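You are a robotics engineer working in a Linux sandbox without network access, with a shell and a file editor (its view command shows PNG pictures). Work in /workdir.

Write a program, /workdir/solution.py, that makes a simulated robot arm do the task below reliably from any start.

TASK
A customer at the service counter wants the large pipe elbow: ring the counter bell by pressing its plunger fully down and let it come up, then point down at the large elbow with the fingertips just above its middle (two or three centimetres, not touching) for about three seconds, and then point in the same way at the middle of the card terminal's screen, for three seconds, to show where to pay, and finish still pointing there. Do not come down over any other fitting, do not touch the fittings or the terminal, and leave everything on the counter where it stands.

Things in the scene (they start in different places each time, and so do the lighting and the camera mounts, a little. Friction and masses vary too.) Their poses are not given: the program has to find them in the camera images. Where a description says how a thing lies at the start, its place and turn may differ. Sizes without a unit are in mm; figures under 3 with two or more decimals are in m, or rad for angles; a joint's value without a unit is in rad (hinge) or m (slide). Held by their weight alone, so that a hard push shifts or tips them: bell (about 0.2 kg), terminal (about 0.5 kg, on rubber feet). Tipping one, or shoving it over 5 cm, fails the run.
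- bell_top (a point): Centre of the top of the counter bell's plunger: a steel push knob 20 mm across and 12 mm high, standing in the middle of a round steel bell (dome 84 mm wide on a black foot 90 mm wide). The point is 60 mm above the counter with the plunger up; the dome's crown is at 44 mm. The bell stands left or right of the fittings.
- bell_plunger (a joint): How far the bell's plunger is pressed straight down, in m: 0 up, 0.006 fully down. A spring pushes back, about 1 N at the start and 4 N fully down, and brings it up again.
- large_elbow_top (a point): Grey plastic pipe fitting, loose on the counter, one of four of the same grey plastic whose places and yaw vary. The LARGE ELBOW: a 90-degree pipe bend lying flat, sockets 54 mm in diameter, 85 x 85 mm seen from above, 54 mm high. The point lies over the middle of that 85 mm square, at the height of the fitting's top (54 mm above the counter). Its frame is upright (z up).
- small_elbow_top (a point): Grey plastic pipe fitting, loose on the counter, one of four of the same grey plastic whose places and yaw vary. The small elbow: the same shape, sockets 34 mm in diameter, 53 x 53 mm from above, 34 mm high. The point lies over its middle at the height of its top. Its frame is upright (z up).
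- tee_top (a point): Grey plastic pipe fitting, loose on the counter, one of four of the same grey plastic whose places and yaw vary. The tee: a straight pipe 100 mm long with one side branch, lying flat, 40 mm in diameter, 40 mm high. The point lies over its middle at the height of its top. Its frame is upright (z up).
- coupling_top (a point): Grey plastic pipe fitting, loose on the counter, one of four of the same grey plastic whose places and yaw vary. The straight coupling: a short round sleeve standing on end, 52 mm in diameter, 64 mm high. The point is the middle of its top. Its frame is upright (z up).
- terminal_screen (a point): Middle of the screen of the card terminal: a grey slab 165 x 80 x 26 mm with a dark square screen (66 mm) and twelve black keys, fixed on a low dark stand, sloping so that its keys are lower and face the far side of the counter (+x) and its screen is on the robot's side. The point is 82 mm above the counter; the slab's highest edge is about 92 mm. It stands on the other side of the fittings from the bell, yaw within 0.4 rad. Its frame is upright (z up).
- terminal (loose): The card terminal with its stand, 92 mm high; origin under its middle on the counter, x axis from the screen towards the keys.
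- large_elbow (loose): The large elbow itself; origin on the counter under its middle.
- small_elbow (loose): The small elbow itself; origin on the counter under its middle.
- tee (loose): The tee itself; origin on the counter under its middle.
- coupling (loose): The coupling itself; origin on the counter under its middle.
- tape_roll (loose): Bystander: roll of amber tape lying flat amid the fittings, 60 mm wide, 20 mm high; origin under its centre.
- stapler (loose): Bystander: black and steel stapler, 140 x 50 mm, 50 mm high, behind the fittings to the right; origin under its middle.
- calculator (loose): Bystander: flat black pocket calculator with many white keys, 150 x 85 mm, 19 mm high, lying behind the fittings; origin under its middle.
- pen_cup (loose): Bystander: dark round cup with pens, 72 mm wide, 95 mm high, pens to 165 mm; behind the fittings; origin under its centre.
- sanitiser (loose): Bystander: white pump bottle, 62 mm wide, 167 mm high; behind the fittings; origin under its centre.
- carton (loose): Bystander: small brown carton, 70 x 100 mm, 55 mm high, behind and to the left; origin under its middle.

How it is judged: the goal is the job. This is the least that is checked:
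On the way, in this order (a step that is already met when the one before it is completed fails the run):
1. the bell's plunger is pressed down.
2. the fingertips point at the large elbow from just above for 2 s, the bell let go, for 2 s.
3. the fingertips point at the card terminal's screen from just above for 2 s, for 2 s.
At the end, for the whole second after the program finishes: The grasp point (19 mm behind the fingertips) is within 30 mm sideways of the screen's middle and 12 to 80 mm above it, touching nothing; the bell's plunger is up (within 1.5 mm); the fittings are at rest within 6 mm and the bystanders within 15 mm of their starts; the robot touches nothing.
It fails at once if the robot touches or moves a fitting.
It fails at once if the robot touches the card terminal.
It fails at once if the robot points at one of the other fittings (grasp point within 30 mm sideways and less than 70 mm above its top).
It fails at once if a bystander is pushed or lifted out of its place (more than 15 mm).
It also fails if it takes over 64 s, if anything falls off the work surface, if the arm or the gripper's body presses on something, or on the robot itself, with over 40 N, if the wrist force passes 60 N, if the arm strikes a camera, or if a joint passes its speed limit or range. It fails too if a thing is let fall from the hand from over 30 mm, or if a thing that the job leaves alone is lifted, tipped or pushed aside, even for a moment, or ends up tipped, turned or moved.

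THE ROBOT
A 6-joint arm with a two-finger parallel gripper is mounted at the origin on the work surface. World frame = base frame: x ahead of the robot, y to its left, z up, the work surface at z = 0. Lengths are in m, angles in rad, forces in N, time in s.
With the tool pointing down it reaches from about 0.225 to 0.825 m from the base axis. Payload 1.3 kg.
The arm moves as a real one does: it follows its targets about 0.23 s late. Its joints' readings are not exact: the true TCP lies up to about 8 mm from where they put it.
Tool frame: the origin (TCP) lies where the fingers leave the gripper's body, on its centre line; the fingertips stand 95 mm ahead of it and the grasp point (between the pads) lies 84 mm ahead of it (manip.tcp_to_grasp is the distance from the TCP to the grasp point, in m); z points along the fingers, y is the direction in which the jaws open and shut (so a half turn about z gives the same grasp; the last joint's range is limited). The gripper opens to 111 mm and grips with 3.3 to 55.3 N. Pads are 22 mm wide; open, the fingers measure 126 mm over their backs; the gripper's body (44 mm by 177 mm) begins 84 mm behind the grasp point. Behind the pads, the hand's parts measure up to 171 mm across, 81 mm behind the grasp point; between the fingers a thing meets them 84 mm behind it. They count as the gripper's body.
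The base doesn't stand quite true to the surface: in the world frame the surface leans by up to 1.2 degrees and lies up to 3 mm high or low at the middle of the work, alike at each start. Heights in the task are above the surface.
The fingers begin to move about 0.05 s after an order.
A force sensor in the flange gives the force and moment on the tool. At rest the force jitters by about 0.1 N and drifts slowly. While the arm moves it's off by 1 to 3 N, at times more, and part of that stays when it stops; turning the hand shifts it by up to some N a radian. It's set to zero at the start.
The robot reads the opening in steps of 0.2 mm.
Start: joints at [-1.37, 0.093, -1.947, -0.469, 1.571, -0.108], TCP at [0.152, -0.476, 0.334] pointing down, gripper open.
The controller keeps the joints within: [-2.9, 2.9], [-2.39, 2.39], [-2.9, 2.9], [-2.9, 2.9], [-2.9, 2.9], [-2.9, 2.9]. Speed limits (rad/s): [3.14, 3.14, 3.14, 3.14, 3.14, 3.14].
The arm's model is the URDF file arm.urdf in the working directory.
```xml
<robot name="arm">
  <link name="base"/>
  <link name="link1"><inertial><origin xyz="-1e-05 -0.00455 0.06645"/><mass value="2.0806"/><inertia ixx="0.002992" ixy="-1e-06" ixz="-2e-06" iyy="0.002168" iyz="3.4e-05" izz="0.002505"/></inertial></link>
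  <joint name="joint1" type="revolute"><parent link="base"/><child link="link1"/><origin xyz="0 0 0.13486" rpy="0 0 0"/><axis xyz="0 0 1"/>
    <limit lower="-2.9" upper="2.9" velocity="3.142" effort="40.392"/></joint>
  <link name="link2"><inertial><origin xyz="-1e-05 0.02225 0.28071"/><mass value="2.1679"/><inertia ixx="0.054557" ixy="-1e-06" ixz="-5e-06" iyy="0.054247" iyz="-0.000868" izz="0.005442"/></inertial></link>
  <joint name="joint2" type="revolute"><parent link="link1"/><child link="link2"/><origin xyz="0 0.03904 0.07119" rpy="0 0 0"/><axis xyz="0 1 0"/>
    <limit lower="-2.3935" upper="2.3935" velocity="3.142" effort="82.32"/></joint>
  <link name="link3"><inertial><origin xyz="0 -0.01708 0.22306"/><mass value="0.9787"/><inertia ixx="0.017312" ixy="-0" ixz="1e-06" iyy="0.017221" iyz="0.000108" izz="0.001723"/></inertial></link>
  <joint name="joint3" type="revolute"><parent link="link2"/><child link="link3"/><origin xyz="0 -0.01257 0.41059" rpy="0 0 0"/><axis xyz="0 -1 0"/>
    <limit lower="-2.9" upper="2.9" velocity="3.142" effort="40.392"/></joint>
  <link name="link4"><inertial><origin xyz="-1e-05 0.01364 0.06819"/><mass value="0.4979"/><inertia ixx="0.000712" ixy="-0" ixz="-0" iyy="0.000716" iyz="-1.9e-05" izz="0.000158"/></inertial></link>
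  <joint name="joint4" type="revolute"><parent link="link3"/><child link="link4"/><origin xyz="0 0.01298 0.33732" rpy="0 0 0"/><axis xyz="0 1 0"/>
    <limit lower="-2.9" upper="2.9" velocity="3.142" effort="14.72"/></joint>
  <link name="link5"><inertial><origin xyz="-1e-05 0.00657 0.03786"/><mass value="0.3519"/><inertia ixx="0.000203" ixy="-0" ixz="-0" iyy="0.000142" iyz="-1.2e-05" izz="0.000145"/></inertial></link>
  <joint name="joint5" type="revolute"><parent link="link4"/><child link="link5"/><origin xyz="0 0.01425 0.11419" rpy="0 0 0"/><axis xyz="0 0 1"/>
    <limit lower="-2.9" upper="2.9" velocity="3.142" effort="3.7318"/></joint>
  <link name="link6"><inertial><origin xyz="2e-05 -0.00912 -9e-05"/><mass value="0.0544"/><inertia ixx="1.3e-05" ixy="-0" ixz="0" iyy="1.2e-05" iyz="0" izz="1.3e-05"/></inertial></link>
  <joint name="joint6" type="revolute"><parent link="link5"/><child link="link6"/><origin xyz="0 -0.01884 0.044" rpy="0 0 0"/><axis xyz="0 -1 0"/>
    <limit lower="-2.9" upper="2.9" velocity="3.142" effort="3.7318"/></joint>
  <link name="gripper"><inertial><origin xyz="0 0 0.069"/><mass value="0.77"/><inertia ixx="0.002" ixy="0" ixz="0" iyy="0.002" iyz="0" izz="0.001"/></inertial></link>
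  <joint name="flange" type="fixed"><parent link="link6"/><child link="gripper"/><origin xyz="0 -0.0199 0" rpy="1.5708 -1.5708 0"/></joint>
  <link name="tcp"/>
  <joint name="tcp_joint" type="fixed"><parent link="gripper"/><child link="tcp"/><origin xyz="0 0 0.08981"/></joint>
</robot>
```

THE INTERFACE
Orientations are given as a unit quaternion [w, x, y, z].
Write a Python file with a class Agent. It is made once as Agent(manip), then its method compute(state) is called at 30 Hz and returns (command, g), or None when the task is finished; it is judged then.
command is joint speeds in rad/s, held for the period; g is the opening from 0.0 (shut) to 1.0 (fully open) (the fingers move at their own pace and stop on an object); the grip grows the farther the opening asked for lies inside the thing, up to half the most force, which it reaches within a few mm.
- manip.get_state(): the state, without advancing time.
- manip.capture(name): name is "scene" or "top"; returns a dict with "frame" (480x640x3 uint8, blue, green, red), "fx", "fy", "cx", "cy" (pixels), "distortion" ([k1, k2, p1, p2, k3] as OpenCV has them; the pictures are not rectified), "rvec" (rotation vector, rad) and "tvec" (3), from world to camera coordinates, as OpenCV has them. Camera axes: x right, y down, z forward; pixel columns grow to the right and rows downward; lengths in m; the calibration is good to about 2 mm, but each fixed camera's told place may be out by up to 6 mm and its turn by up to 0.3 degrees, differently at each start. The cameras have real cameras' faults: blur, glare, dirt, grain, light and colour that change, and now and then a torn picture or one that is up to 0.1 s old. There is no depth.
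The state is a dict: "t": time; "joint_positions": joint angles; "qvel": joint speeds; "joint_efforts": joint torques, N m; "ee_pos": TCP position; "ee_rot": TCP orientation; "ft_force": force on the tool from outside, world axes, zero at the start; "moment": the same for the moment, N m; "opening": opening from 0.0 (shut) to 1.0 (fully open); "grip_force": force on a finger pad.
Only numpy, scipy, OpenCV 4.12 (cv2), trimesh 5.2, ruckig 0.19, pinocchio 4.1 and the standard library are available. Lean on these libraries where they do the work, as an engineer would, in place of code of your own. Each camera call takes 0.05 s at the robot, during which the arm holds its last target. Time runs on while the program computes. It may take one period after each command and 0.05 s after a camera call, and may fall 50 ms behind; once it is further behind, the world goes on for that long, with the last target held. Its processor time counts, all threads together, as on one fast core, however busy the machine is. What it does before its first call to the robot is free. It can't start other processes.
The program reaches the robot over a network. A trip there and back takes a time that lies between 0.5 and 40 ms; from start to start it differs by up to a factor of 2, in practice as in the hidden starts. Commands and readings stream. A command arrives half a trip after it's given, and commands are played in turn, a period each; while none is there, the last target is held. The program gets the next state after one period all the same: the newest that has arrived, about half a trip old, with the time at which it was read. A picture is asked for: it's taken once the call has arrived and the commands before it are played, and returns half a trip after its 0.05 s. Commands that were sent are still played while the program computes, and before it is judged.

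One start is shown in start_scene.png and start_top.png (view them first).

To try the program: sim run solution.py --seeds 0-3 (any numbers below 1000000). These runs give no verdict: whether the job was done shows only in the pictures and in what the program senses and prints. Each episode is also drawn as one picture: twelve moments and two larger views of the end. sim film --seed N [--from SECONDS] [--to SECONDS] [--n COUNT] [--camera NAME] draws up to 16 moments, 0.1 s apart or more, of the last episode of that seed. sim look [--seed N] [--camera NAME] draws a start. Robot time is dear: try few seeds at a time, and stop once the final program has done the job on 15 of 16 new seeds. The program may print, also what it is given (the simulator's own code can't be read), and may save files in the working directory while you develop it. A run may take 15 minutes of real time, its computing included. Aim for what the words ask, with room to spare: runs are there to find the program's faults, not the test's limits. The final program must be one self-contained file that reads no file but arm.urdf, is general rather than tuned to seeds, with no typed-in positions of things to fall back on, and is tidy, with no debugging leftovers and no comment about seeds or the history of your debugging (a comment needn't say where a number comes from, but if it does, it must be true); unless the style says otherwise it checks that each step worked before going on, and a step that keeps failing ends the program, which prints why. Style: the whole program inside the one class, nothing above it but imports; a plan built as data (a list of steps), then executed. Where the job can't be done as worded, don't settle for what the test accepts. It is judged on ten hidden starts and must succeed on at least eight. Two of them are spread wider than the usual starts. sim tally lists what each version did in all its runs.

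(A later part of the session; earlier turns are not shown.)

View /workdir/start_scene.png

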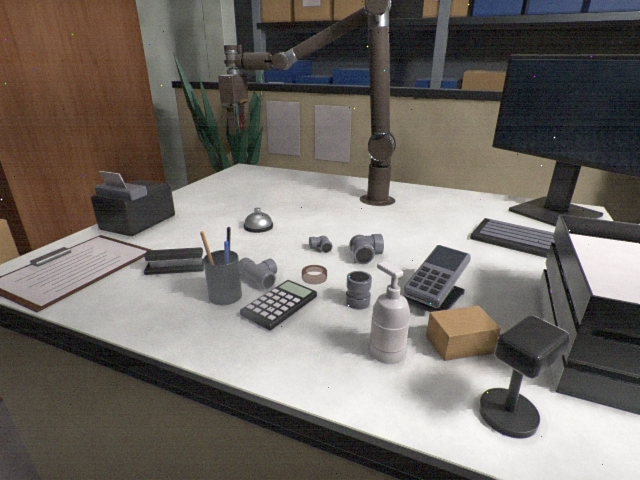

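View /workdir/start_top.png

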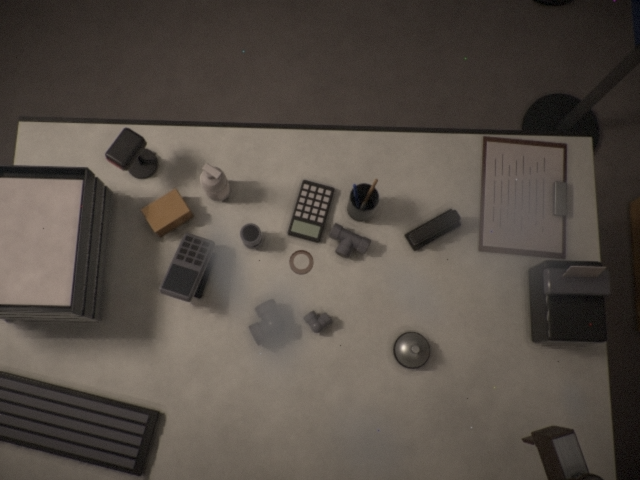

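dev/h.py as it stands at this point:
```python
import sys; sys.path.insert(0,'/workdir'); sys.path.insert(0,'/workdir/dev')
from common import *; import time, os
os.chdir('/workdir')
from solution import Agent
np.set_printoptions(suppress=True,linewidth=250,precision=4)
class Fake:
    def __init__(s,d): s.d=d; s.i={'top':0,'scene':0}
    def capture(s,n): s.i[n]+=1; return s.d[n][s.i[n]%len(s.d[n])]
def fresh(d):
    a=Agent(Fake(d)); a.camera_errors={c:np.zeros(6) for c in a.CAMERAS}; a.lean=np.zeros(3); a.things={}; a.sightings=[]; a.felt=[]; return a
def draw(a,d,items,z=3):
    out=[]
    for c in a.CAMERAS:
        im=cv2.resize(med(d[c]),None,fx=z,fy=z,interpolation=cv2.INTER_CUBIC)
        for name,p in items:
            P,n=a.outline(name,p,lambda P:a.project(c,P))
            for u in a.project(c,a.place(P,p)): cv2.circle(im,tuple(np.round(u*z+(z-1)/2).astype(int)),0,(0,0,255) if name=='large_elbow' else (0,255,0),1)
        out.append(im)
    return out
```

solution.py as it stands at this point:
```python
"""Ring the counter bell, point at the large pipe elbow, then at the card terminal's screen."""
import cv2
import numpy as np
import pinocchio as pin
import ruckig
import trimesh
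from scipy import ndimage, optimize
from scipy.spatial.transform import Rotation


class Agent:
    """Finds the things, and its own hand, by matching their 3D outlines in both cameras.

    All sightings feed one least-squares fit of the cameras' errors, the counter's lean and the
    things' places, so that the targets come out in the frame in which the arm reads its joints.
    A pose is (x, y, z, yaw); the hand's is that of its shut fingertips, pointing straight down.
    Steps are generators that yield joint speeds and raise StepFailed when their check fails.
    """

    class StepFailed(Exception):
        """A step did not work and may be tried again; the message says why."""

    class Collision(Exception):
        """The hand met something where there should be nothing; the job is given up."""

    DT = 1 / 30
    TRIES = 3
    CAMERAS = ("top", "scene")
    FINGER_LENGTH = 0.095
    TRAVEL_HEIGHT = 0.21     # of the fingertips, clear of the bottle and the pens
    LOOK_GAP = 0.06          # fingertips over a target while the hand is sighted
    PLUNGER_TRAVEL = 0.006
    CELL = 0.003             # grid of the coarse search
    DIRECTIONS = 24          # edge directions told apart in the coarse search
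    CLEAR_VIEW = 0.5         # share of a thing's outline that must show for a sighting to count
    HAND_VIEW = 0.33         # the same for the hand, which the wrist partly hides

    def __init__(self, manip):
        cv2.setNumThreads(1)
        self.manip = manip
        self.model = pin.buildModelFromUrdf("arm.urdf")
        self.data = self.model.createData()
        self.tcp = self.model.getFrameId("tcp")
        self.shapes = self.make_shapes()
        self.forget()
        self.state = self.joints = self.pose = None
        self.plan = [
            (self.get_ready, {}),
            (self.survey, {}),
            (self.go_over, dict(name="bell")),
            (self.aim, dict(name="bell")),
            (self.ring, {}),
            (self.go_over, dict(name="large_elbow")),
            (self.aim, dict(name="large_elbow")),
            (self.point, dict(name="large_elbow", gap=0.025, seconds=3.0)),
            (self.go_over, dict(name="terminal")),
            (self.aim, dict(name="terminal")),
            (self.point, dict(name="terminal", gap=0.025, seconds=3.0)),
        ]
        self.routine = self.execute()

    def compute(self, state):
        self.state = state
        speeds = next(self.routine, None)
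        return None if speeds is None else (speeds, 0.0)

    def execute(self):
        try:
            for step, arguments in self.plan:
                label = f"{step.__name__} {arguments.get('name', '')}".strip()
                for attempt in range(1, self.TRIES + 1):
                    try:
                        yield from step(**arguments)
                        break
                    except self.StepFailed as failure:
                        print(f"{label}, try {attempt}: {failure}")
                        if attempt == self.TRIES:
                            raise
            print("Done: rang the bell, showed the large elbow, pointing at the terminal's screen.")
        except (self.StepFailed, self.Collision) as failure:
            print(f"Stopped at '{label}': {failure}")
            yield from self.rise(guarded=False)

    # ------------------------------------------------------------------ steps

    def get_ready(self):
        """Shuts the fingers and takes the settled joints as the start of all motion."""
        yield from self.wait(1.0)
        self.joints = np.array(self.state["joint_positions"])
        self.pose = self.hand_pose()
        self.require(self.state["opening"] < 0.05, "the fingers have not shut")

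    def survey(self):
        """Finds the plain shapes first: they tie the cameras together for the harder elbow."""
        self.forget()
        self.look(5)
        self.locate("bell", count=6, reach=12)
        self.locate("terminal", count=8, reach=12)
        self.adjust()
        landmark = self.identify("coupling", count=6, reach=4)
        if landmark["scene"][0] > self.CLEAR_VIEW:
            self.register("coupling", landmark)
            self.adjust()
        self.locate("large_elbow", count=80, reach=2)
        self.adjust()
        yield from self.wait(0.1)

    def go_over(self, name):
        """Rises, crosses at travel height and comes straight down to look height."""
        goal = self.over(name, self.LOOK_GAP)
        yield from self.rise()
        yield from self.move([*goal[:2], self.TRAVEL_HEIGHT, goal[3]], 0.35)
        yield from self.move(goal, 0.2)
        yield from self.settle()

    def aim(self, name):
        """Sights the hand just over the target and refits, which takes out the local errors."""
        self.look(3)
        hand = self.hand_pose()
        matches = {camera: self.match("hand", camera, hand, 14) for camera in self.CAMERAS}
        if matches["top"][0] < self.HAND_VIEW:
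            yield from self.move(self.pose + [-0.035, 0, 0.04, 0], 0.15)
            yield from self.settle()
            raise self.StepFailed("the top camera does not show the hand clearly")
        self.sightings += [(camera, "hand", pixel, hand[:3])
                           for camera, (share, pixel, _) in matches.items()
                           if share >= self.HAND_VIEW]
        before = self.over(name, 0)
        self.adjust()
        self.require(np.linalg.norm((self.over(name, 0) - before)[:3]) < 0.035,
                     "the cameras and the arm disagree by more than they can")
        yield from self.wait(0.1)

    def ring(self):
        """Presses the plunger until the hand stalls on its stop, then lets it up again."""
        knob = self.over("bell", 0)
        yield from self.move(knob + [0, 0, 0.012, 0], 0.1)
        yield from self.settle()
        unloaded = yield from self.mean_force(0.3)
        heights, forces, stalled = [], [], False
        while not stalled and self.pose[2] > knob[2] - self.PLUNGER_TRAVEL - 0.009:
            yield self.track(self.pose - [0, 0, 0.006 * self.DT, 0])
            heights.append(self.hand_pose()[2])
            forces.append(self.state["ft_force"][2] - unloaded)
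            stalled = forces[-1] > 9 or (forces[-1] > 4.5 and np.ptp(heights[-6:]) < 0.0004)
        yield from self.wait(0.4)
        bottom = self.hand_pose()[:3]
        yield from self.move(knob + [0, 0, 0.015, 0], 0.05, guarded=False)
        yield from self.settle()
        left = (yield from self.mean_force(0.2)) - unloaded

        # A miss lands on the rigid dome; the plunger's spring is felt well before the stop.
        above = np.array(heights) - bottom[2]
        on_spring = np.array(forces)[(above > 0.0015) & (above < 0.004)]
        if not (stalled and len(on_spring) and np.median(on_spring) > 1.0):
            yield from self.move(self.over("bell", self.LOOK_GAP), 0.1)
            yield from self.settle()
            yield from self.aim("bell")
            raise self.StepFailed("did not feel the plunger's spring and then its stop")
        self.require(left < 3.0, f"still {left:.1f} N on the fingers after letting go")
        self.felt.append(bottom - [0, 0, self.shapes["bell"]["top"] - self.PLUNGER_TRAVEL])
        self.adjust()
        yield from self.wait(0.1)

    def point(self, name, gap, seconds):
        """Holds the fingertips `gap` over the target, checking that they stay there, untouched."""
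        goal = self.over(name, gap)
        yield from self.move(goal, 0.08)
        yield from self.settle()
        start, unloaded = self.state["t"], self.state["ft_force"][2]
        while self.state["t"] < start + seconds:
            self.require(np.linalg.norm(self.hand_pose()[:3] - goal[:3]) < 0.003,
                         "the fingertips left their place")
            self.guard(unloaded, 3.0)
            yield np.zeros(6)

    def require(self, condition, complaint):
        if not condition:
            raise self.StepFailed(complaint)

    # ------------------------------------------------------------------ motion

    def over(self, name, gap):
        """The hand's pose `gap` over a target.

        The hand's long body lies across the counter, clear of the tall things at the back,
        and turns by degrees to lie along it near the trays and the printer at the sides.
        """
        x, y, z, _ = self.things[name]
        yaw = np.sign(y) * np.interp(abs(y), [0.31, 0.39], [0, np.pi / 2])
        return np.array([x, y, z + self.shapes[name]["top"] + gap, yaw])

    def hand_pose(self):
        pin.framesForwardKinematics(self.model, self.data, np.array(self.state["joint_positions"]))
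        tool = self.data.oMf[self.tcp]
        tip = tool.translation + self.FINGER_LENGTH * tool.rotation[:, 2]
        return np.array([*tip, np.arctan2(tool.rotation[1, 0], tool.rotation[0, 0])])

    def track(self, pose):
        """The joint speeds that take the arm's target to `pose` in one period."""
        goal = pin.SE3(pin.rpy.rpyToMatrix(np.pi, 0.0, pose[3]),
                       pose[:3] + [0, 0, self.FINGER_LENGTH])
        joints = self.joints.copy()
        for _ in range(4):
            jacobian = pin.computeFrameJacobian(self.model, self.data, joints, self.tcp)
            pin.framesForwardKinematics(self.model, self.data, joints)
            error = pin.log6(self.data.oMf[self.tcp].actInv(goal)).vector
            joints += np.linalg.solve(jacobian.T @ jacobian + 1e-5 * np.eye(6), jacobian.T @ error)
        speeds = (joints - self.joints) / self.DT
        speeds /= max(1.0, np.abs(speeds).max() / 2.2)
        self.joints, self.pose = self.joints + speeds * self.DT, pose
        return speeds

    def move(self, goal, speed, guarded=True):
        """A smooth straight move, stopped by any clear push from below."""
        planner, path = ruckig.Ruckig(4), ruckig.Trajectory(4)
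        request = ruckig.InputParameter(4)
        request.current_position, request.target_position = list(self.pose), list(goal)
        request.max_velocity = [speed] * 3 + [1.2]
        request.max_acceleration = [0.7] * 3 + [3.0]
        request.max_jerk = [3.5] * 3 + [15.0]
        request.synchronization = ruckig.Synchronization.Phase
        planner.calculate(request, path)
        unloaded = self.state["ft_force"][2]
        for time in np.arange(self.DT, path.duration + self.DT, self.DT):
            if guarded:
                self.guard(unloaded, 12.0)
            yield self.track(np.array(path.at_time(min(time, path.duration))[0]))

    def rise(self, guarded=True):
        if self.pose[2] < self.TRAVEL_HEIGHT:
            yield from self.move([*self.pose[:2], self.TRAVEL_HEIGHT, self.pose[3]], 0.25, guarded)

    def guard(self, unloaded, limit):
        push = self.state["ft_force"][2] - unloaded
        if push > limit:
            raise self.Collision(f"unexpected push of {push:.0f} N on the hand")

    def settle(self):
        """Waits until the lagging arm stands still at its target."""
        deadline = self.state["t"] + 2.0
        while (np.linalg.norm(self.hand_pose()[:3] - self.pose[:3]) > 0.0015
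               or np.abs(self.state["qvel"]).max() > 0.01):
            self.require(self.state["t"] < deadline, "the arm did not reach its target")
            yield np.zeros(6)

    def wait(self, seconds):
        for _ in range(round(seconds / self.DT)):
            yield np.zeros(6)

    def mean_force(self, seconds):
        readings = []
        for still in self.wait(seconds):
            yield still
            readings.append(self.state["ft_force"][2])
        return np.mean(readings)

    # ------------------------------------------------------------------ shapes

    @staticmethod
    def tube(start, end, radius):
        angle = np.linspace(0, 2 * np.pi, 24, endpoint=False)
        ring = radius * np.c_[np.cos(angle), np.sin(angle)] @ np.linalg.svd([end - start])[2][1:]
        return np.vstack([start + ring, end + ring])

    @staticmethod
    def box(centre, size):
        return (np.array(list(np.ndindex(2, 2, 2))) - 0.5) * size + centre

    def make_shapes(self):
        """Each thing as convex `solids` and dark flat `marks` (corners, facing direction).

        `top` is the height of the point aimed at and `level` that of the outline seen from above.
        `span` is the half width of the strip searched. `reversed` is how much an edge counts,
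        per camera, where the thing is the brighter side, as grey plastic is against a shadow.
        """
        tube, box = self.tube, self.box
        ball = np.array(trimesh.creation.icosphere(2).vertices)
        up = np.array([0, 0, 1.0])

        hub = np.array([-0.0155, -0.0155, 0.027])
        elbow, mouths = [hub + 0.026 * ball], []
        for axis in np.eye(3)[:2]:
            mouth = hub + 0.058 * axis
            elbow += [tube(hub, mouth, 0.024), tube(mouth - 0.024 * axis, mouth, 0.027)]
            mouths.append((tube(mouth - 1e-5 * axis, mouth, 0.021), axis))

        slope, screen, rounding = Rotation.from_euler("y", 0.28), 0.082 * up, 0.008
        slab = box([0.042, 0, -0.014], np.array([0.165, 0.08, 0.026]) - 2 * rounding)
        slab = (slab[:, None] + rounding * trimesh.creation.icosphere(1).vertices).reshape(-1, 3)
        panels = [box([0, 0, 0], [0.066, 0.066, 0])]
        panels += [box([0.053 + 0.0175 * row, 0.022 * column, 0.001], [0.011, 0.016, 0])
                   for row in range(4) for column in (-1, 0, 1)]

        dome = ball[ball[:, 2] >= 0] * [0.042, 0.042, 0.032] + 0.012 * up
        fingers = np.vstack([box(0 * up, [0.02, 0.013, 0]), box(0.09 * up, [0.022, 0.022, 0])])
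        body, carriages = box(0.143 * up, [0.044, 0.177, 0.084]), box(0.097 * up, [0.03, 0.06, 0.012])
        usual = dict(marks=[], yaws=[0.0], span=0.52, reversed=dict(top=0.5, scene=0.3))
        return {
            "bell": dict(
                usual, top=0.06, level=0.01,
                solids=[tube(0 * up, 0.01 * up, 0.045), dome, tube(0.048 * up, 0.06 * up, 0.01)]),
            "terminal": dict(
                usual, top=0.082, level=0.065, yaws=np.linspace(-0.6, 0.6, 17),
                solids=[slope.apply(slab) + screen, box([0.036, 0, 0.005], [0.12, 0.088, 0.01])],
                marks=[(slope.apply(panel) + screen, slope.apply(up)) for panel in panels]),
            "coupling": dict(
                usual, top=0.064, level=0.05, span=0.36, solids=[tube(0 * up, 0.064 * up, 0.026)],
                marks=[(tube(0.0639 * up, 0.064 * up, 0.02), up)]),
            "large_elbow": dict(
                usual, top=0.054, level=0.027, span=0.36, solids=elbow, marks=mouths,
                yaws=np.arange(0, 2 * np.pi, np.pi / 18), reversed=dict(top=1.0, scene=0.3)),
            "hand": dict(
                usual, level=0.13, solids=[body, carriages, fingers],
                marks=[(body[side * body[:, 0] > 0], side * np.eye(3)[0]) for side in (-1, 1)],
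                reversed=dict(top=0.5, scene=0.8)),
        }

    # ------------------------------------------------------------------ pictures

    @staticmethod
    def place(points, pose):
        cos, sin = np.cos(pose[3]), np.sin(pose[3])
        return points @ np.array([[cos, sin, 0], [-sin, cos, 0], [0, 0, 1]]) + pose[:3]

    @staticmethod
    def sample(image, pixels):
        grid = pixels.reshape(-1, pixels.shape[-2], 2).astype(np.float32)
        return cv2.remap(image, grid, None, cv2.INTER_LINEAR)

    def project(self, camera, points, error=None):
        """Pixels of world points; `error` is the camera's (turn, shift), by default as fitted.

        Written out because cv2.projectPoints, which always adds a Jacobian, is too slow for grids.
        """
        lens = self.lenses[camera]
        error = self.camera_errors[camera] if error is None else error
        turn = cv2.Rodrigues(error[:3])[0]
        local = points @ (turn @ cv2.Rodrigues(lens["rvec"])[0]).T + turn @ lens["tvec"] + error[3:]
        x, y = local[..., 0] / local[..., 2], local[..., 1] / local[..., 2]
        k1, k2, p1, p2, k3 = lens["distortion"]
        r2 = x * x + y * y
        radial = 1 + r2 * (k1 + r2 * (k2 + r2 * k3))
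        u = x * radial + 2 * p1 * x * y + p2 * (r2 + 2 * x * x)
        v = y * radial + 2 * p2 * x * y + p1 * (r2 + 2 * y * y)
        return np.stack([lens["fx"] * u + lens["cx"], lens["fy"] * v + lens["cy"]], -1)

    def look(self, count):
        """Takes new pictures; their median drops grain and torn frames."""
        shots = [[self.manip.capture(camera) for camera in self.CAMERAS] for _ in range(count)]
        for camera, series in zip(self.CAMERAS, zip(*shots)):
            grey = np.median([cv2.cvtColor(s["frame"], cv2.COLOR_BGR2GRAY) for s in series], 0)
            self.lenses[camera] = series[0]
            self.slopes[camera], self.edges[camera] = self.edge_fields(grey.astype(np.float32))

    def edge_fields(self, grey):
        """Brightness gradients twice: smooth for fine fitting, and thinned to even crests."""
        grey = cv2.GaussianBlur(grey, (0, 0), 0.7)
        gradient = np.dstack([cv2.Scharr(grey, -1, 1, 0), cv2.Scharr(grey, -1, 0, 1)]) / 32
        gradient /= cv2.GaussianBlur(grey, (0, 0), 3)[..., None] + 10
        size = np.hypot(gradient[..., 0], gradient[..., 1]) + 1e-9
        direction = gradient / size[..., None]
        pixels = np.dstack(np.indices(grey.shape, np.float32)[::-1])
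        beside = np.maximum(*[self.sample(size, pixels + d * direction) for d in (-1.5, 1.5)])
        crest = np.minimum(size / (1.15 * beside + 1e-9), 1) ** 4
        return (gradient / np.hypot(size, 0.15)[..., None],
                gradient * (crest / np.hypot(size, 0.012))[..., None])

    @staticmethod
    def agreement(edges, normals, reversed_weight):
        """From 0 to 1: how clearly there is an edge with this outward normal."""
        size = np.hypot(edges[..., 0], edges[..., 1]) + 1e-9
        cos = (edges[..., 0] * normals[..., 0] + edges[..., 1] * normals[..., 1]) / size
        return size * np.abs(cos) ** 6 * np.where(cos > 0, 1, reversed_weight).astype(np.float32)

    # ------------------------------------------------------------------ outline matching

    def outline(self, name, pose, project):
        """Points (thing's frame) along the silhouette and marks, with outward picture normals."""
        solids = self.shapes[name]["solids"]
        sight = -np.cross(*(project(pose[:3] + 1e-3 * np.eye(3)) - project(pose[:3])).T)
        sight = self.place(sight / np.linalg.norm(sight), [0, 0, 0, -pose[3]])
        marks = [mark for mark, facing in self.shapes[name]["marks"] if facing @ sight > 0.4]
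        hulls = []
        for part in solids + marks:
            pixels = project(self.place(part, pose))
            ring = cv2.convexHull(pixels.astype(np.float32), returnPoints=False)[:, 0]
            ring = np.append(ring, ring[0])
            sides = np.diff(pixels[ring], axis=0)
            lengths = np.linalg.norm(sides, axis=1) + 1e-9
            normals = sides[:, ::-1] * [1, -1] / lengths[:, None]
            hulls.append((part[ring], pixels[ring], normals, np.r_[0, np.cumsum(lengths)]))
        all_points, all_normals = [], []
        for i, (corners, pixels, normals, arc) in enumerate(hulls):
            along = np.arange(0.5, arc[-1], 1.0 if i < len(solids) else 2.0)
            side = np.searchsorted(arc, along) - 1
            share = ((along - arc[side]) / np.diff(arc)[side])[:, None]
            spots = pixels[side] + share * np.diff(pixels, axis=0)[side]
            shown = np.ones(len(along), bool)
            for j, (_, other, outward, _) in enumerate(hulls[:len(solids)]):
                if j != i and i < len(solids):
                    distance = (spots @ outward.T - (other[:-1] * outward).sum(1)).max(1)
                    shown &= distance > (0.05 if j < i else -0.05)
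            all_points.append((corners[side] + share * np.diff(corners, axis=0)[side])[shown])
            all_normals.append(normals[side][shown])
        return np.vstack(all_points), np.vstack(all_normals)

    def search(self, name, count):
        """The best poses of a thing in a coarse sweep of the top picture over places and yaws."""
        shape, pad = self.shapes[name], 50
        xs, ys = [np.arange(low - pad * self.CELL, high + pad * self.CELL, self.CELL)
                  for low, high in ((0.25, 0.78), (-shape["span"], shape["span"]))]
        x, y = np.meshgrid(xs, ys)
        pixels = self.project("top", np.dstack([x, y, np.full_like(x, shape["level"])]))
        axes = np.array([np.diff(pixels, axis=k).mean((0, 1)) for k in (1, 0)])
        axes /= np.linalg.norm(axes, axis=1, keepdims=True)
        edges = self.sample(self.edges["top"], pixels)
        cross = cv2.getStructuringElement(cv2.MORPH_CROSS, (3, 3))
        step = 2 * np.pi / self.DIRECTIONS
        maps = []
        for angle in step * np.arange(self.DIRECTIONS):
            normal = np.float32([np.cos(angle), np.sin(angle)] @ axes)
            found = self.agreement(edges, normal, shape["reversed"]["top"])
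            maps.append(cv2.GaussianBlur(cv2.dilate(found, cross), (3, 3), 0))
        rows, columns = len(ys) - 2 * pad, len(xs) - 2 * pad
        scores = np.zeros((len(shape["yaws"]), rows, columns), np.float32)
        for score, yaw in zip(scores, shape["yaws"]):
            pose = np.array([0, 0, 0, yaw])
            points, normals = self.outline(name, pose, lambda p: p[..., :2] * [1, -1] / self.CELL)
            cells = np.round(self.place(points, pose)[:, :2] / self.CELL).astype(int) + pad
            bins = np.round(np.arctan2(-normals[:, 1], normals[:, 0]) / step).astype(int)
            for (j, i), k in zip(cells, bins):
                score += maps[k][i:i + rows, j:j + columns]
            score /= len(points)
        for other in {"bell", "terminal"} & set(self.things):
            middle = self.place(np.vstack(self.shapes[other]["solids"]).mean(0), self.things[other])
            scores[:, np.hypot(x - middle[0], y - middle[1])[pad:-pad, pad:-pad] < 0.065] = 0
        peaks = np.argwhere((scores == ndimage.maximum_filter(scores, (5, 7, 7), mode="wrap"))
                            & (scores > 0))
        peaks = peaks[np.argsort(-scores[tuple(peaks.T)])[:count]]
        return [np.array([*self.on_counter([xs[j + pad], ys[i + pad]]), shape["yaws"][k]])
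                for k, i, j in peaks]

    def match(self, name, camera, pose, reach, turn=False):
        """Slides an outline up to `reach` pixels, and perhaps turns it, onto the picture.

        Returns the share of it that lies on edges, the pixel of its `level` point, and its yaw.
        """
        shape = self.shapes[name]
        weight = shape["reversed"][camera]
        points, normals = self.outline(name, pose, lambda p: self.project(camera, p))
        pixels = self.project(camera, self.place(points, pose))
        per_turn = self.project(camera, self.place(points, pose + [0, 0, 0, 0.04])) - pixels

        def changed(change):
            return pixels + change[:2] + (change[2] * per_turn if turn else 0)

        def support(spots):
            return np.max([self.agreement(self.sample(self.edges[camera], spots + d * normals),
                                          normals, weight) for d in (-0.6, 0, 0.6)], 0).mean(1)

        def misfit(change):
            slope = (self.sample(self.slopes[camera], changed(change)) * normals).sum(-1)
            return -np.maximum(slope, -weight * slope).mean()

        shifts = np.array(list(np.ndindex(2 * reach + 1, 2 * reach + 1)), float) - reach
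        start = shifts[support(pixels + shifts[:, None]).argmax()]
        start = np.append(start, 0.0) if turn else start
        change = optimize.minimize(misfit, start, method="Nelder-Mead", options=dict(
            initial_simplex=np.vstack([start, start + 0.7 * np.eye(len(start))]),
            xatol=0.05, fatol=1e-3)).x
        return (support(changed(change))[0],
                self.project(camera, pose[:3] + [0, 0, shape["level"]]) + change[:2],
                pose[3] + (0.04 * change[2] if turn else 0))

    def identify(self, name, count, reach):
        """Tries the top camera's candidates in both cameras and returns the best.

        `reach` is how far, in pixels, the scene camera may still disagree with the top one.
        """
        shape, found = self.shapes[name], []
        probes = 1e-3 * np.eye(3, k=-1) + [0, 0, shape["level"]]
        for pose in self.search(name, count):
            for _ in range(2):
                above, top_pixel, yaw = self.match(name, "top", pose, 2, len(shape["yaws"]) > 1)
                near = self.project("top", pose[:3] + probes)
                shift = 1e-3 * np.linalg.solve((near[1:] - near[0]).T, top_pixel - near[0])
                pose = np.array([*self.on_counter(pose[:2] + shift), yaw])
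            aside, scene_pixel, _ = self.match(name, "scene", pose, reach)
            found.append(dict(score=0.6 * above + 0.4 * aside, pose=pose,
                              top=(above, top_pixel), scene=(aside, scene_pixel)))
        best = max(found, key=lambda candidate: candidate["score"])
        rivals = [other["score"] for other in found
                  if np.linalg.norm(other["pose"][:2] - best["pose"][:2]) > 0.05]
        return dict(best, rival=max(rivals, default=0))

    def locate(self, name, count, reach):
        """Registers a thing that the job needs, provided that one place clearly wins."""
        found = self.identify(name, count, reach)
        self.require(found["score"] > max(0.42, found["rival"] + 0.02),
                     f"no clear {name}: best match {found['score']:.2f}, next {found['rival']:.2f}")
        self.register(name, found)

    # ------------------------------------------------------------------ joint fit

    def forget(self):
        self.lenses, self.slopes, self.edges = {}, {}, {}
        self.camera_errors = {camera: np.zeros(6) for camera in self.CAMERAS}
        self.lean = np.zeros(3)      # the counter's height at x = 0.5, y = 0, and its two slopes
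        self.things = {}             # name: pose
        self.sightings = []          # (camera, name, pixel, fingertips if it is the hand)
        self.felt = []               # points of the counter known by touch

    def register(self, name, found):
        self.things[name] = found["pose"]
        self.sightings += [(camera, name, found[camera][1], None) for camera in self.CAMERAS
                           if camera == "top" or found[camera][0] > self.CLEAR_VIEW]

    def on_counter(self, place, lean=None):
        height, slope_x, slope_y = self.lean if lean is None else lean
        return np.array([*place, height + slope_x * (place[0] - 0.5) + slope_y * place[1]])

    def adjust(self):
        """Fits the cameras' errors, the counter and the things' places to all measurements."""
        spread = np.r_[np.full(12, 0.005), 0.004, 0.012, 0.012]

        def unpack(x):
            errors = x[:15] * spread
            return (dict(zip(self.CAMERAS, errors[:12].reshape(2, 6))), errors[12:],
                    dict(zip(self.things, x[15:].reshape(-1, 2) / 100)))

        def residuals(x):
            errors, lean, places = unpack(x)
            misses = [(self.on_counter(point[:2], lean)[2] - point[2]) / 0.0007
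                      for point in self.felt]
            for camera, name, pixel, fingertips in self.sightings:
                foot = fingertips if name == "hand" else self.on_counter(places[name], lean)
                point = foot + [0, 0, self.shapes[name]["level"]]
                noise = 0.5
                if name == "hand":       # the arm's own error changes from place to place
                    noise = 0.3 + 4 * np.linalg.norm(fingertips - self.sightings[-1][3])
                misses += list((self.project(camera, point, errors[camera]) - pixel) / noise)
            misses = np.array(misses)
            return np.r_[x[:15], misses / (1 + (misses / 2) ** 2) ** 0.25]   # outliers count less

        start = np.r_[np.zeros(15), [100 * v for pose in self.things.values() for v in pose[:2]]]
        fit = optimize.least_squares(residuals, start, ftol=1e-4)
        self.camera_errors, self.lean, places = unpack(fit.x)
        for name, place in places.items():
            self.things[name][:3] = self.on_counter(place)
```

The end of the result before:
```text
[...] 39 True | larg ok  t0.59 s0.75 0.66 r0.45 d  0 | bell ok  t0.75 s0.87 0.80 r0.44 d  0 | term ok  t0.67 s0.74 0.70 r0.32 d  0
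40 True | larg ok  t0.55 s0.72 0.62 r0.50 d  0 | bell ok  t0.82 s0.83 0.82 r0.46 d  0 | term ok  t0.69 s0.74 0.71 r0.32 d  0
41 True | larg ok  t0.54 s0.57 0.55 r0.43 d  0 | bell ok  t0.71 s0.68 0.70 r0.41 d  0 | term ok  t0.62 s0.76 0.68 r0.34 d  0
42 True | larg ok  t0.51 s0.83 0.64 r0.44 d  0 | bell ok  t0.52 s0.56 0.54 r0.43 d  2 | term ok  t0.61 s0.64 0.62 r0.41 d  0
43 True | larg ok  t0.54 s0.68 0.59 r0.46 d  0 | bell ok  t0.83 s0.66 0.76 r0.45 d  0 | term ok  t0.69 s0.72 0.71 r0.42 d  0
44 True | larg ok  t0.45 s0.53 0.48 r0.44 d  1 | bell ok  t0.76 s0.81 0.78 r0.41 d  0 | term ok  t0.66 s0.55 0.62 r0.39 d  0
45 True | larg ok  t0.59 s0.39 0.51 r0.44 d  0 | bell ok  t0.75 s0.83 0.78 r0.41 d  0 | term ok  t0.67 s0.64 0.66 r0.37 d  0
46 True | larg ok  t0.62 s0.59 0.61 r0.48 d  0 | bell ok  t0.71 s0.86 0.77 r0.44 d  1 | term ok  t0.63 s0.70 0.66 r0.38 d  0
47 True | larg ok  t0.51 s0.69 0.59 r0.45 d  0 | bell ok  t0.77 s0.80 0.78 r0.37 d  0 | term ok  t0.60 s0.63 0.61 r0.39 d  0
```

```bash
cd /workdir/dev; cat > t16.py <<'E'
from h import *
R=[]
for i in (9,22,35,19,23,42,27,37):
    d=load(i); a=fresh(d); list(a.survey()); A=draw(a,d,[('bell',a.things['bell'])],7)
    R.append(np.vstack([cv2.normalize(cv2.getRectSubPix(im,(440,400),tuple(map(float,7*a.project(c,a.things['bell'][:3]+[0,0,.02])))),None,0,255,cv2.NORM_MINMAX) for im,c in zip(A,a.CAMERAS)]))
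cv2.imwrite('pics/z.png',np.vstack([np.hstack(R[:4]),np.hstack(R[4:])]))
E
python t16.py
```

View /workdir/pics/z.png

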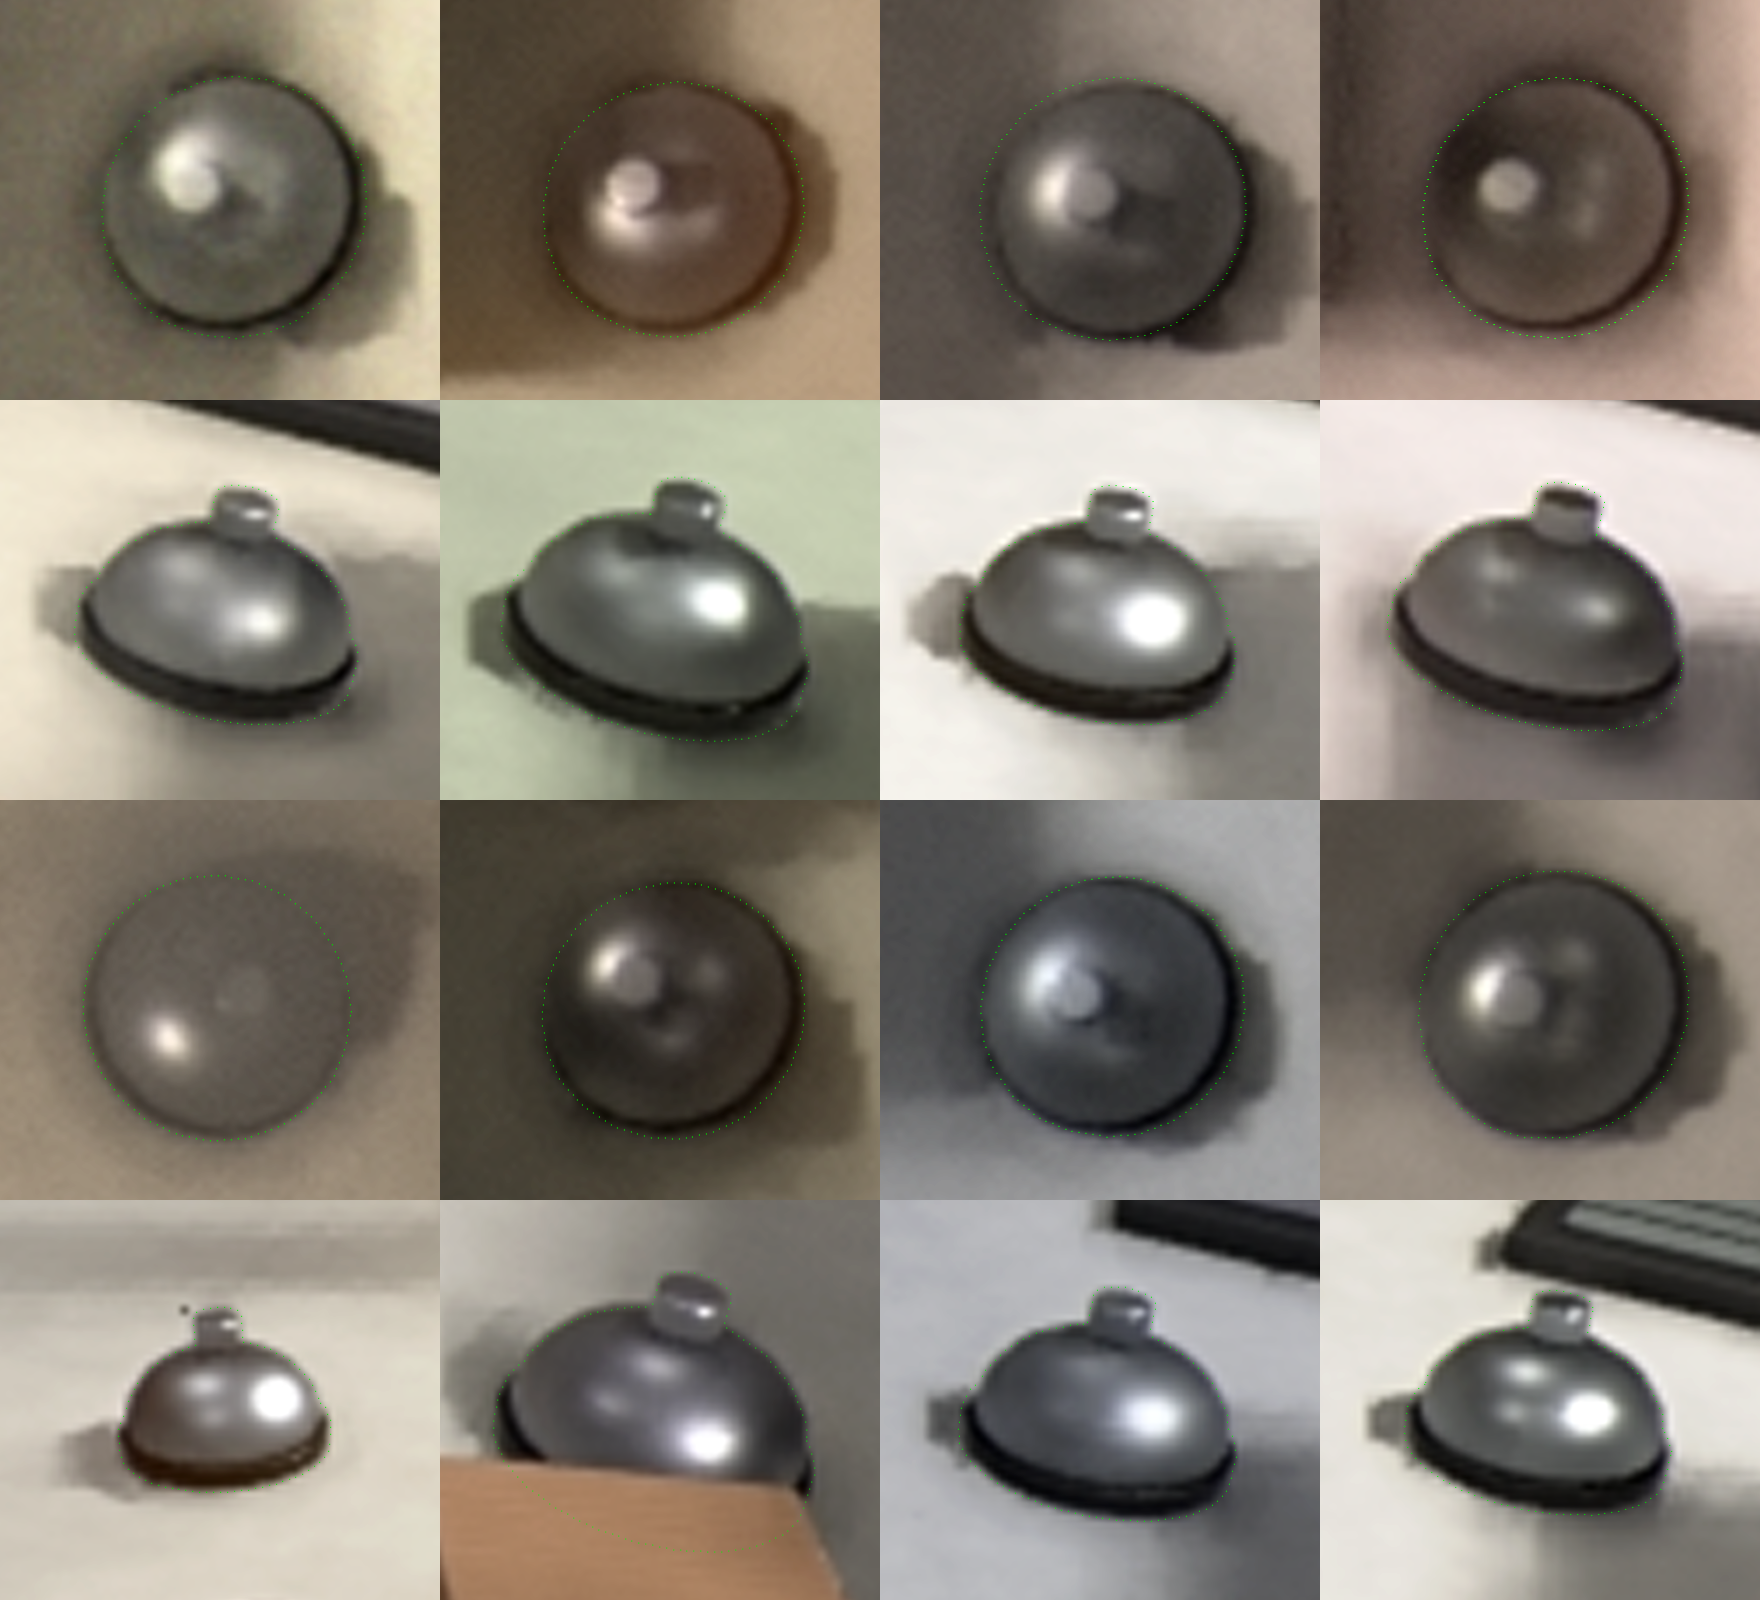

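```bash
cd /workdir; python - <<'E'
s=open('solution.py').read()
s=s.replace("usual, top=0.06, level=0.01,\n","usual, top=0.06, level=0.01, reversed=dict(top=0.0, scene=0.0),\n")
s=s.replace('"terminal", count=8','"terminal", count=25').replace('"bell", count=6','"bell", count=10')
open('solution.py','w').write(s)
E
cat > dev/wrap.txt <<'E'

import pickle, time as _t
Base=Agent
class Agent(Base):
    def __init__(s,m):
        s.rec=[]; s.checks=[]; s.tr=[]; s.fn='/workdir/data/r_%d.pkl'%_t.time_ns(); s.real=m; outer=s
        class M:
            def capture(_,n): c=m.capture(n); outer.rec.append((n,c,outer.state)); return c
        super().__init__(M())
    def match(s,name,camera,pose,reach,turn=False):
        r=super().match(name,camera,pose,reach,turn)
        if name=='hand': print('  t=%.1f hand %s %.2f'%(s.state['t'],camera,r[0]),np.round(r[1]-s.project(camera,pose[:3]+[0,0,.13]),1))
        return r
    def adjust(s):
        super().adjust()
        if 'large_elbow' in s.things: print('  t=%.1f'%s.state['t'],{n[:4]:np.round(p[:3]*1000,1).tolist() for n,p in s.things.items() if n!='coupling'},np.round(s.lean,4),np.round(s.felt,4))
    def check(s,name):
        s.checks.append((name,s.state,{c:[s.real.capture(c) for _ in range(3)] for c in s.CAMERAS},{k:v.copy() for k,v in s.things.items()}))
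    def mean_force(s,sec):
        if sec==.3: s.check('bell')
        return (yield from super().mean_force(sec))
    def point(s,name,gap,seconds):
        yield from super().point(name,gap,seconds); s.check(name)
    def compute(s,st):
        r=super().compute(st); s.tr.append((st['t'],*s.hand_pose(),*st['ft_force'],*(s.pose if s.pose is not None else np.zeros(4))))
        if r is None: pickle.dump((s.rec,s.checks,np.array(s.tr)),open(s.fn,'wb')); print(s.fn)
        return r
E
cat solution.py dev/wrap.txt > dev/logged.py; sim run dev/logged.py --seeds 100-102
```

```text
seed 100: ran (18.52 s, 2.22 s of it while the program computed)
  peaks (forces smoothed over 0.04 s; joint_speed as a share of its limit): {'wrist_N': 1.81, 'joint_speed': 0.24}
  printed:
      t=1.0 {'bell': [464.8, -378.9, -2.3], 'term': [481.3, 275.8, 2.8], 'larg': [606.1, -179.8, -0.9]} [ 0.0006 -0.001   0.0079] []
    go_over bell, try 1: the arm did not reach its target
    go_over bell, try 2: the arm did not reach its target
    go_over bell, try 3: the arm did not reach its target
    Stopped at 'go_over bell': the arm did not reach its target
    /workdir/data/r_1799216186454170944.pkl
seed 101: ran (19.88 s, 2.1 s of it while the program computed)
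  peaks (forces smoothed over 0.04 s; joint_speed as a share of its limit): {'wrist_N': 1.83, 'joint_speed': 0.36}
  printed:
      t=1.0 {'bell': [559.4, 346.5, -0.0], 'term': [382.3, -280.7, -1.1], 'larg': [611.4, -152.0, -0.7]} [-0.0006  0.0007  0.0015] []
    go_over bell, try 1: the arm did not reach its target
    go_over bell, try 2: the arm did not reach its target
    go_over bell, try 3: the arm did not reach its target
    Stopped at 'go_over bell': the arm did not reach its target
    /workdir/data/r_1799216186626219232.pkl
seed 102: ran (18.82 s, 2.44 s of it while the program computed)
  peaks (forces smoothed over 0.04 s; joint_speed as a share of its limit): {'wrist_N': 2.11, 'joint_speed': 0.21}
  printed:
      t=1.0 {'bell': [453.4, -293.1, -3.2], 'term': [389.8, 342.4, 6.1], 'larg': [440.3, -27.2, 0.7]} [ 0.0011 -0.0001  0.0146] []
    go_over bell, try 1: the arm did not reach its target
    go_over bell, try 2: the arm did not reach its target
    go_over bell, try 3: the arm did not reach its target
    Stopped at 'go_over bell': the arm did not reach its target
    /workdir/data/r_1799216186519758816.pkl
seed 100 drawn, picture: /workdir/pics/film_52_100.png
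seed 101 drawn, picture: /workdir/pics/film_52_101.png
seed 102 drawn, picture: /workdir/pics/film_52_102.png
3 run
```

```bash
cd /workdir; python - <<'E'
import pickle,numpy as np
np.set_printoptions(suppress=True,precision=4,linewidth=170)
rec,ch,tr=pickle.load(open('data/r_1799216186454170944.pkl','rb'))
print(tr[:32:3,:5]); print(np.c_[tr[:,0],1000*(tr[:,1:5]-tr[:,8:12])][30::20]); print(rec[0][2])
shots,log=pickle.load(open('data/ex0.pkl','rb'))
for l in log[:40:4]: print(l[1]['t'],l[1]['joint_positions'])
E
```

```text
[[ 0.      0.1543 -0.4732  0.237  -1.2577]
 [ 0.1     0.1543 -0.4733  0.2371 -1.2577]
 [ 0.2     0.1543 -0.4733  0.2372 -1.2577]
 [ 0.3     0.1543 -0.4733  0.2372 -1.2577]
 [ 0.4     0.1543 -0.4733  0.2372 -1.2577]
 [ 0.5     0.1543 -0.4734  0.2372 -1.2577]
 [ 0.6     0.1543 -0.4734  0.2372 -1.2577]
 [ 0.7     0.1543 -0.4734  0.2373 -1.2577]
 [ 0.8     0.1543 -0.4734  0.2373 -1.2578]
 [ 0.9     0.1543 -0.4733  0.2372 -1.2578]
 [ 1.      0.1543 -0.4734  0.2373 -1.2577]]
[[  1.       0.       0.       0.       0.    ]
 [  4.3917 -65.2392 -23.3508  11.0132   6.8176]
 [  5.0583 -65.6068 -22.3304   8.9146  13.9953]
 [  5.725   -1.9136  -3.6437  20.1423  -4.2007]
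 [  6.3917   0.5877  -5.6408  12.0411  -5.0789]
 [  7.0583  -0.3862  -3.9884   1.7484  -4.0472]
 [  7.725   -0.4851  -3.9042   1.5533  -4.0804]
 [  8.3917  -0.4835  -3.9385   1.5172  -4.0755]
 [  9.0583  -1.8336  -2.6111 -44.621   -4.0379]
 [  9.725   -0.2436  -4.1229  29.775   -4.052 ]
 [ 10.3917   0.7442  -5.1936  11.2658  -4.2119]
 [ 11.0583  -0.4369  -3.9778   1.6931  -3.8282]
 [ 11.725   -0.4936  -3.9296   1.5321  -3.8773]
 [ 12.3917  -0.4719  -3.9154   0.9654  -3.7626]
 [ 13.0583  -1.549   -2.8443 -38.708   -3.7575]
 [ 13.725    1.5654  -6.563   44.1313  -4.695 ]
 [ 14.3917   0.1713  -5.1317   7.8366  -4.5193]
 [ 15.0583  -0.7206  -4.3162   1.6666  -4.5609]
 [ 15.725   -0.7606  -4.2549   1.5396  -4.786 ]
 [ 16.3917  -0.7783  -4.2554  -1.1684  -4.8308]
 [ 17.0583  -1.5904  -3.4793 -30.4527  -4.8354]]
{'t': 1.0, 'joint_positions': array([-1.3653,  0.0928, -1.9472, -0.4593,  1.5743, -0.1076]), 'qvel': array([-0.0001,  0.0009,  0.0008, -0.001 ,  0.0001,  0.0005]), 'joint_efforts': array([ -0.0858, -16.3006,  12.1148,  -1.6492,   0.0056,  -0.0159]), 'ee_pos': array([ 0.1542, -0.4743,  0.3323]), 'ee_rot': array([-0.0046,  0.8087, -0.5882, -0.0025]), 'ft_force': array([-0.2151,  0.0471,  0.0644]), 'moment': array([ 0.0052,  0.0064, -0.001 ]), 'grip_force': 0.0, 'opening': 0.0043196544276457895}
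0.0 [-1.3653  0.0928 -1.9476 -0.4594  1.5743 -0.1076]
0.1333 [-1.3654  0.0928 -1.9474 -0.4594  1.5743 -0.1076]
0.2667 [-1.3653  0.0928 -1.9473 -0.4594  1.5743 -0.1076]
0.4 [-1.3653  0.0928 -1.9472 -0.4593  1.5743 -0.1076]
0.5333 [-1.3653  0.0928 -1.9472 -0.4594  1.5743 -0.1076]
0.6667 [-1.3653  0.0928 -1.9473 -0.4594  1.5743 -0.1076]
1.1083 [-1.3653  0.0928 -1.9473 -0.4594  1.5743 -0.1076]
1.2417 [-1.3654  0.0904 -1.9471 -0.4722  1.5713 -0.1076]
1.375 [-1.3636  0.0873 -1.9531 -0.4815  1.5672 -0.1204]
1.5083 [-1.3533  0.0815 -1.969  -0.4904  1.5564 -0.1573]
```

```bash
cd /workdir; rm data/r_*; python - <<'E'
s=open('solution.py').read()
i=s.index("    def settle"); j=s.index("    def wait")
s=s[:i]+'''    def settle(self):
        """Waits for the lagging arm to stand still, and trims away what it lacks of its target."""
        for _ in range(4):
            yield from self.wait(0.35)
            deadline = self.state["t"] + 1.0
            while np.abs(self.state["qvel"]).max() > 0.008 and self.state["t"] < deadline:
                yield np.zeros(6)
            if np.linalg.norm(self.hand_pose()[:3] - self.pose[:3]) < 0.0015:
                return
            self.joints = np.array(self.state["joint_positions"])
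            yield self.track(self.pose)
        raise self.StepFailed("the arm did not reach its target")

'''+s[j:]
s=s.replace('"""Shuts the fingers and takes the settled joints as the start of all motion."""','"""Waits for the fingers to shut and notes where the arm stands."""')
open('solution.py','w').write(s)
E
cat solution.py dev/wrap.txt > dev/logged.py; sim run dev/logged.py --seeds 100-102
```

```text
seed 100: ran (37.53 s, 2.67 s of it while the program computed)
  peaks (forces smoothed over 0.04 s; joint_speed as a share of its limit): {'wrist_N': 8.06, 'joint_speed': 0.26}
  printed:
      t=1.0 {'bell': [464.8, -378.9, -2.3], 'term': [481.3, 275.8, 2.8], 'larg': [606.1, -179.8, -0.9]} [ 0.0006 -0.001   0.0079] []
      t=7.4 hand top 0.65 [ 3.4 -0.8]
      t=7.4 hand scene 0.57 [-1.6 -3.1]
      t=7.4 {'bell': [464.6, -373.4, -10.2], 'term': [482.0, 281.8, -0.8], 'larg': [606.4, -174.1, -7.5]} [-0.0049 -0.001   0.0144] []
      t=15.1 {'bell': [464.6, -373.3, -9.7], 'term': [482.0, 281.6, -0.6], 'larg': [606.4, -174.1, -7.2]} [-0.0046 -0.0017  0.0139] [[ 0.4655 -0.3744 -0.0097]]
      t=19.8 hand top 0.57 [-0.2 -0.8]
      t=19.8 hand scene 0.71 [-0.1 -0.1]
      t=19.8 {'bell': [463.2, -374.1, -9.7], 'term': [479.7, 281.2, -2.1], 'larg': [604.8, -174.8, -7.8]} [-0.0054 -0.0026  0.0117] [[ 0.4655 -0.3744 -0.0097]]
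      t=29.3 hand top 0.32 [-11.7   0.1]
      t=29.3 hand scene 0.75 [1.8 0.7]
    aim terminal, try 1: the top camera does not show the hand clearly
      t=30.8 hand top 0.39 [-1.8 -0.1]
      t=30.8 hand scene 0.68 [1.8 0.4]
      t=30.8 {'bell': [462.9, -378.5, -9.6], 'term': [479.3, 277.3, -1.4], 'larg': [604.4, -178.8, -7.1]} [-0.0049  0.0002  0.0124] [[ 0.4655 -0.3744 -0.0097]]
    Done: rang the bell, showed the large elbow, pointing at the terminal's screen.
    /workdir/data/r_1799216245789426839.pkl
seed 101: ran (36.45 s, 2.37 s of it while the program computed)
  peaks (forces smoothed over 0.04 s; joint_speed as a share of its limit): {'wrist_N': 7.43, 'joint_speed': 0.36}
  printed:
      t=1.0 {'bell': [559.4, 346.5, -0.0], 'term': [382.3, -280.7, -1.1], 'larg': [611.4, -152.0, -0.7]} [-0.0006  0.0007  0.0015] []
      t=8.7 hand top 0.43 [-0.1 -2.1]
      t=8.7 hand scene 0.65 [ 1.7 -2.4]
      t=8.7 {'bell': [555.2, 345.7, -1.4], 'term': [380.0, -283.4, -6.1], 'larg': [609.8, -153.8, -5.2]} [-0.004  -0.0004  0.0076] []
      t=16.2 {'bell': [555.0, 345.4, -0.3], 'term': [380.1, -283.3, -6.1], 'larg': [609.8, -153.7, -5.1]} [-0.0035 -0.0009  0.0095] [[ 5.562e-01  3.463e-01 -3.000e-04]]
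      t=21.4 hand top 0.50 [ 1.7 -1. ]
      t=21.4 hand scene 0.68 [-1.6 -1.1]
      t=21.4 {'bell': [554.4, 348.4, -0.3], 'term': [378.2, -279.1, -8.8], 'larg': [608.0, -149.9, -7.3]} [-0.0051 -0.0016  0.0139] [[ 5.562e-01  3.463e-01 -3.000e-04]]
      t=30.2 hand top 0.50 [-0.2  0.8]
      t=30.2 hand scene 0.67 [-0.2  0.5]
      t=30.2 {'bell': [555.9, 348.6, -0.3], 'term': [379.4, -278.8, -6.7], 'larg': [609.0, -149.8, -5.5]} [-0.0039 -0.0004  0.0103] [[ 5.562e-01  3.463e-01 -3.000e-04]]
    Done: rang the bell, showed the large elbow, pointing at the terminal's screen.
    /workdir/data/r_1799216245790329400.pkl
seed 102: ran (35.46 s, 2.81 s of it while the program computed)
  peaks (forces smoothed over 0.04 s; joint_speed as a share of its limit): {'wrist_N': 8.69, 'joint_speed': 0.27}
  printed:
      t=1.0 {'bell': [453.4, -293.1, -3.2], 'term': [389.8, 342.4, 6.1], 'larg': [440.3, -27.2, 0.7]} [ 0.0011 -0.0001  0.0146] []
      t=7.6 hand top 0.67 [ 1.7 -1.6]
      t=7.6 hand scene 0.64 [-1.3 -1.9]
      t=7.6 {'bell': [450.8, -290.1, -8.8], 'term': [387.7, 346.5, 3.0], 'larg': [438.0, -23.7, -3.9]} [-0.0034  0.0005  0.0186] []
      t=15.3 {'bell': [450.9, -290.0, -8.2], 'term': [387.7, 346.2, 3.2], 'larg': [438.0, -23.8, -3.4]} [-0.0031 -0.0005  0.0178] [[ 0.4519 -0.2909 -0.0081]]
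      t=19.5 hand top 0.65 [-0.9 -0.2]
      t=19.5 hand scene 0.70 [0.5 0. ]
      t=19.5 {'bell': [450.6, -292.1, -8.2], 'term': [386.9, 344.5, 2.1], 'larg': [437.5, -25.8, -3.8]} [-0.0034  0.0009  0.0162] [[ 0.4519 -0.2909 -0.0081]]
      t=29.1 hand top 0.43 [-1.8 -0.1]
      t=29.1 hand scene 0.72 [ 0.8 -1. ]
      t=29.1 {'bell': [450.9, -294.8, -8.1], 'term': [386.9, 341.9, -0.2], 'larg': [437.6, -28.5, -4.8]} [-0.0043  0.0021  0.0126] [[ 0.4519 -0.2909 -0.0081]]
    Done: rang the bell, showed the large elbow, pointing at the terminal's screen.
    /workdir/data/r_1799216245794918277.pkl
seed 100 drawn, picture: /workdir/pics/film_55_100.png
seed 101 drawn, picture: /workdir/pics/film_55_101.png
seed 102 drawn, picture: /workdir/pics/film_55_102.png
3 run
```

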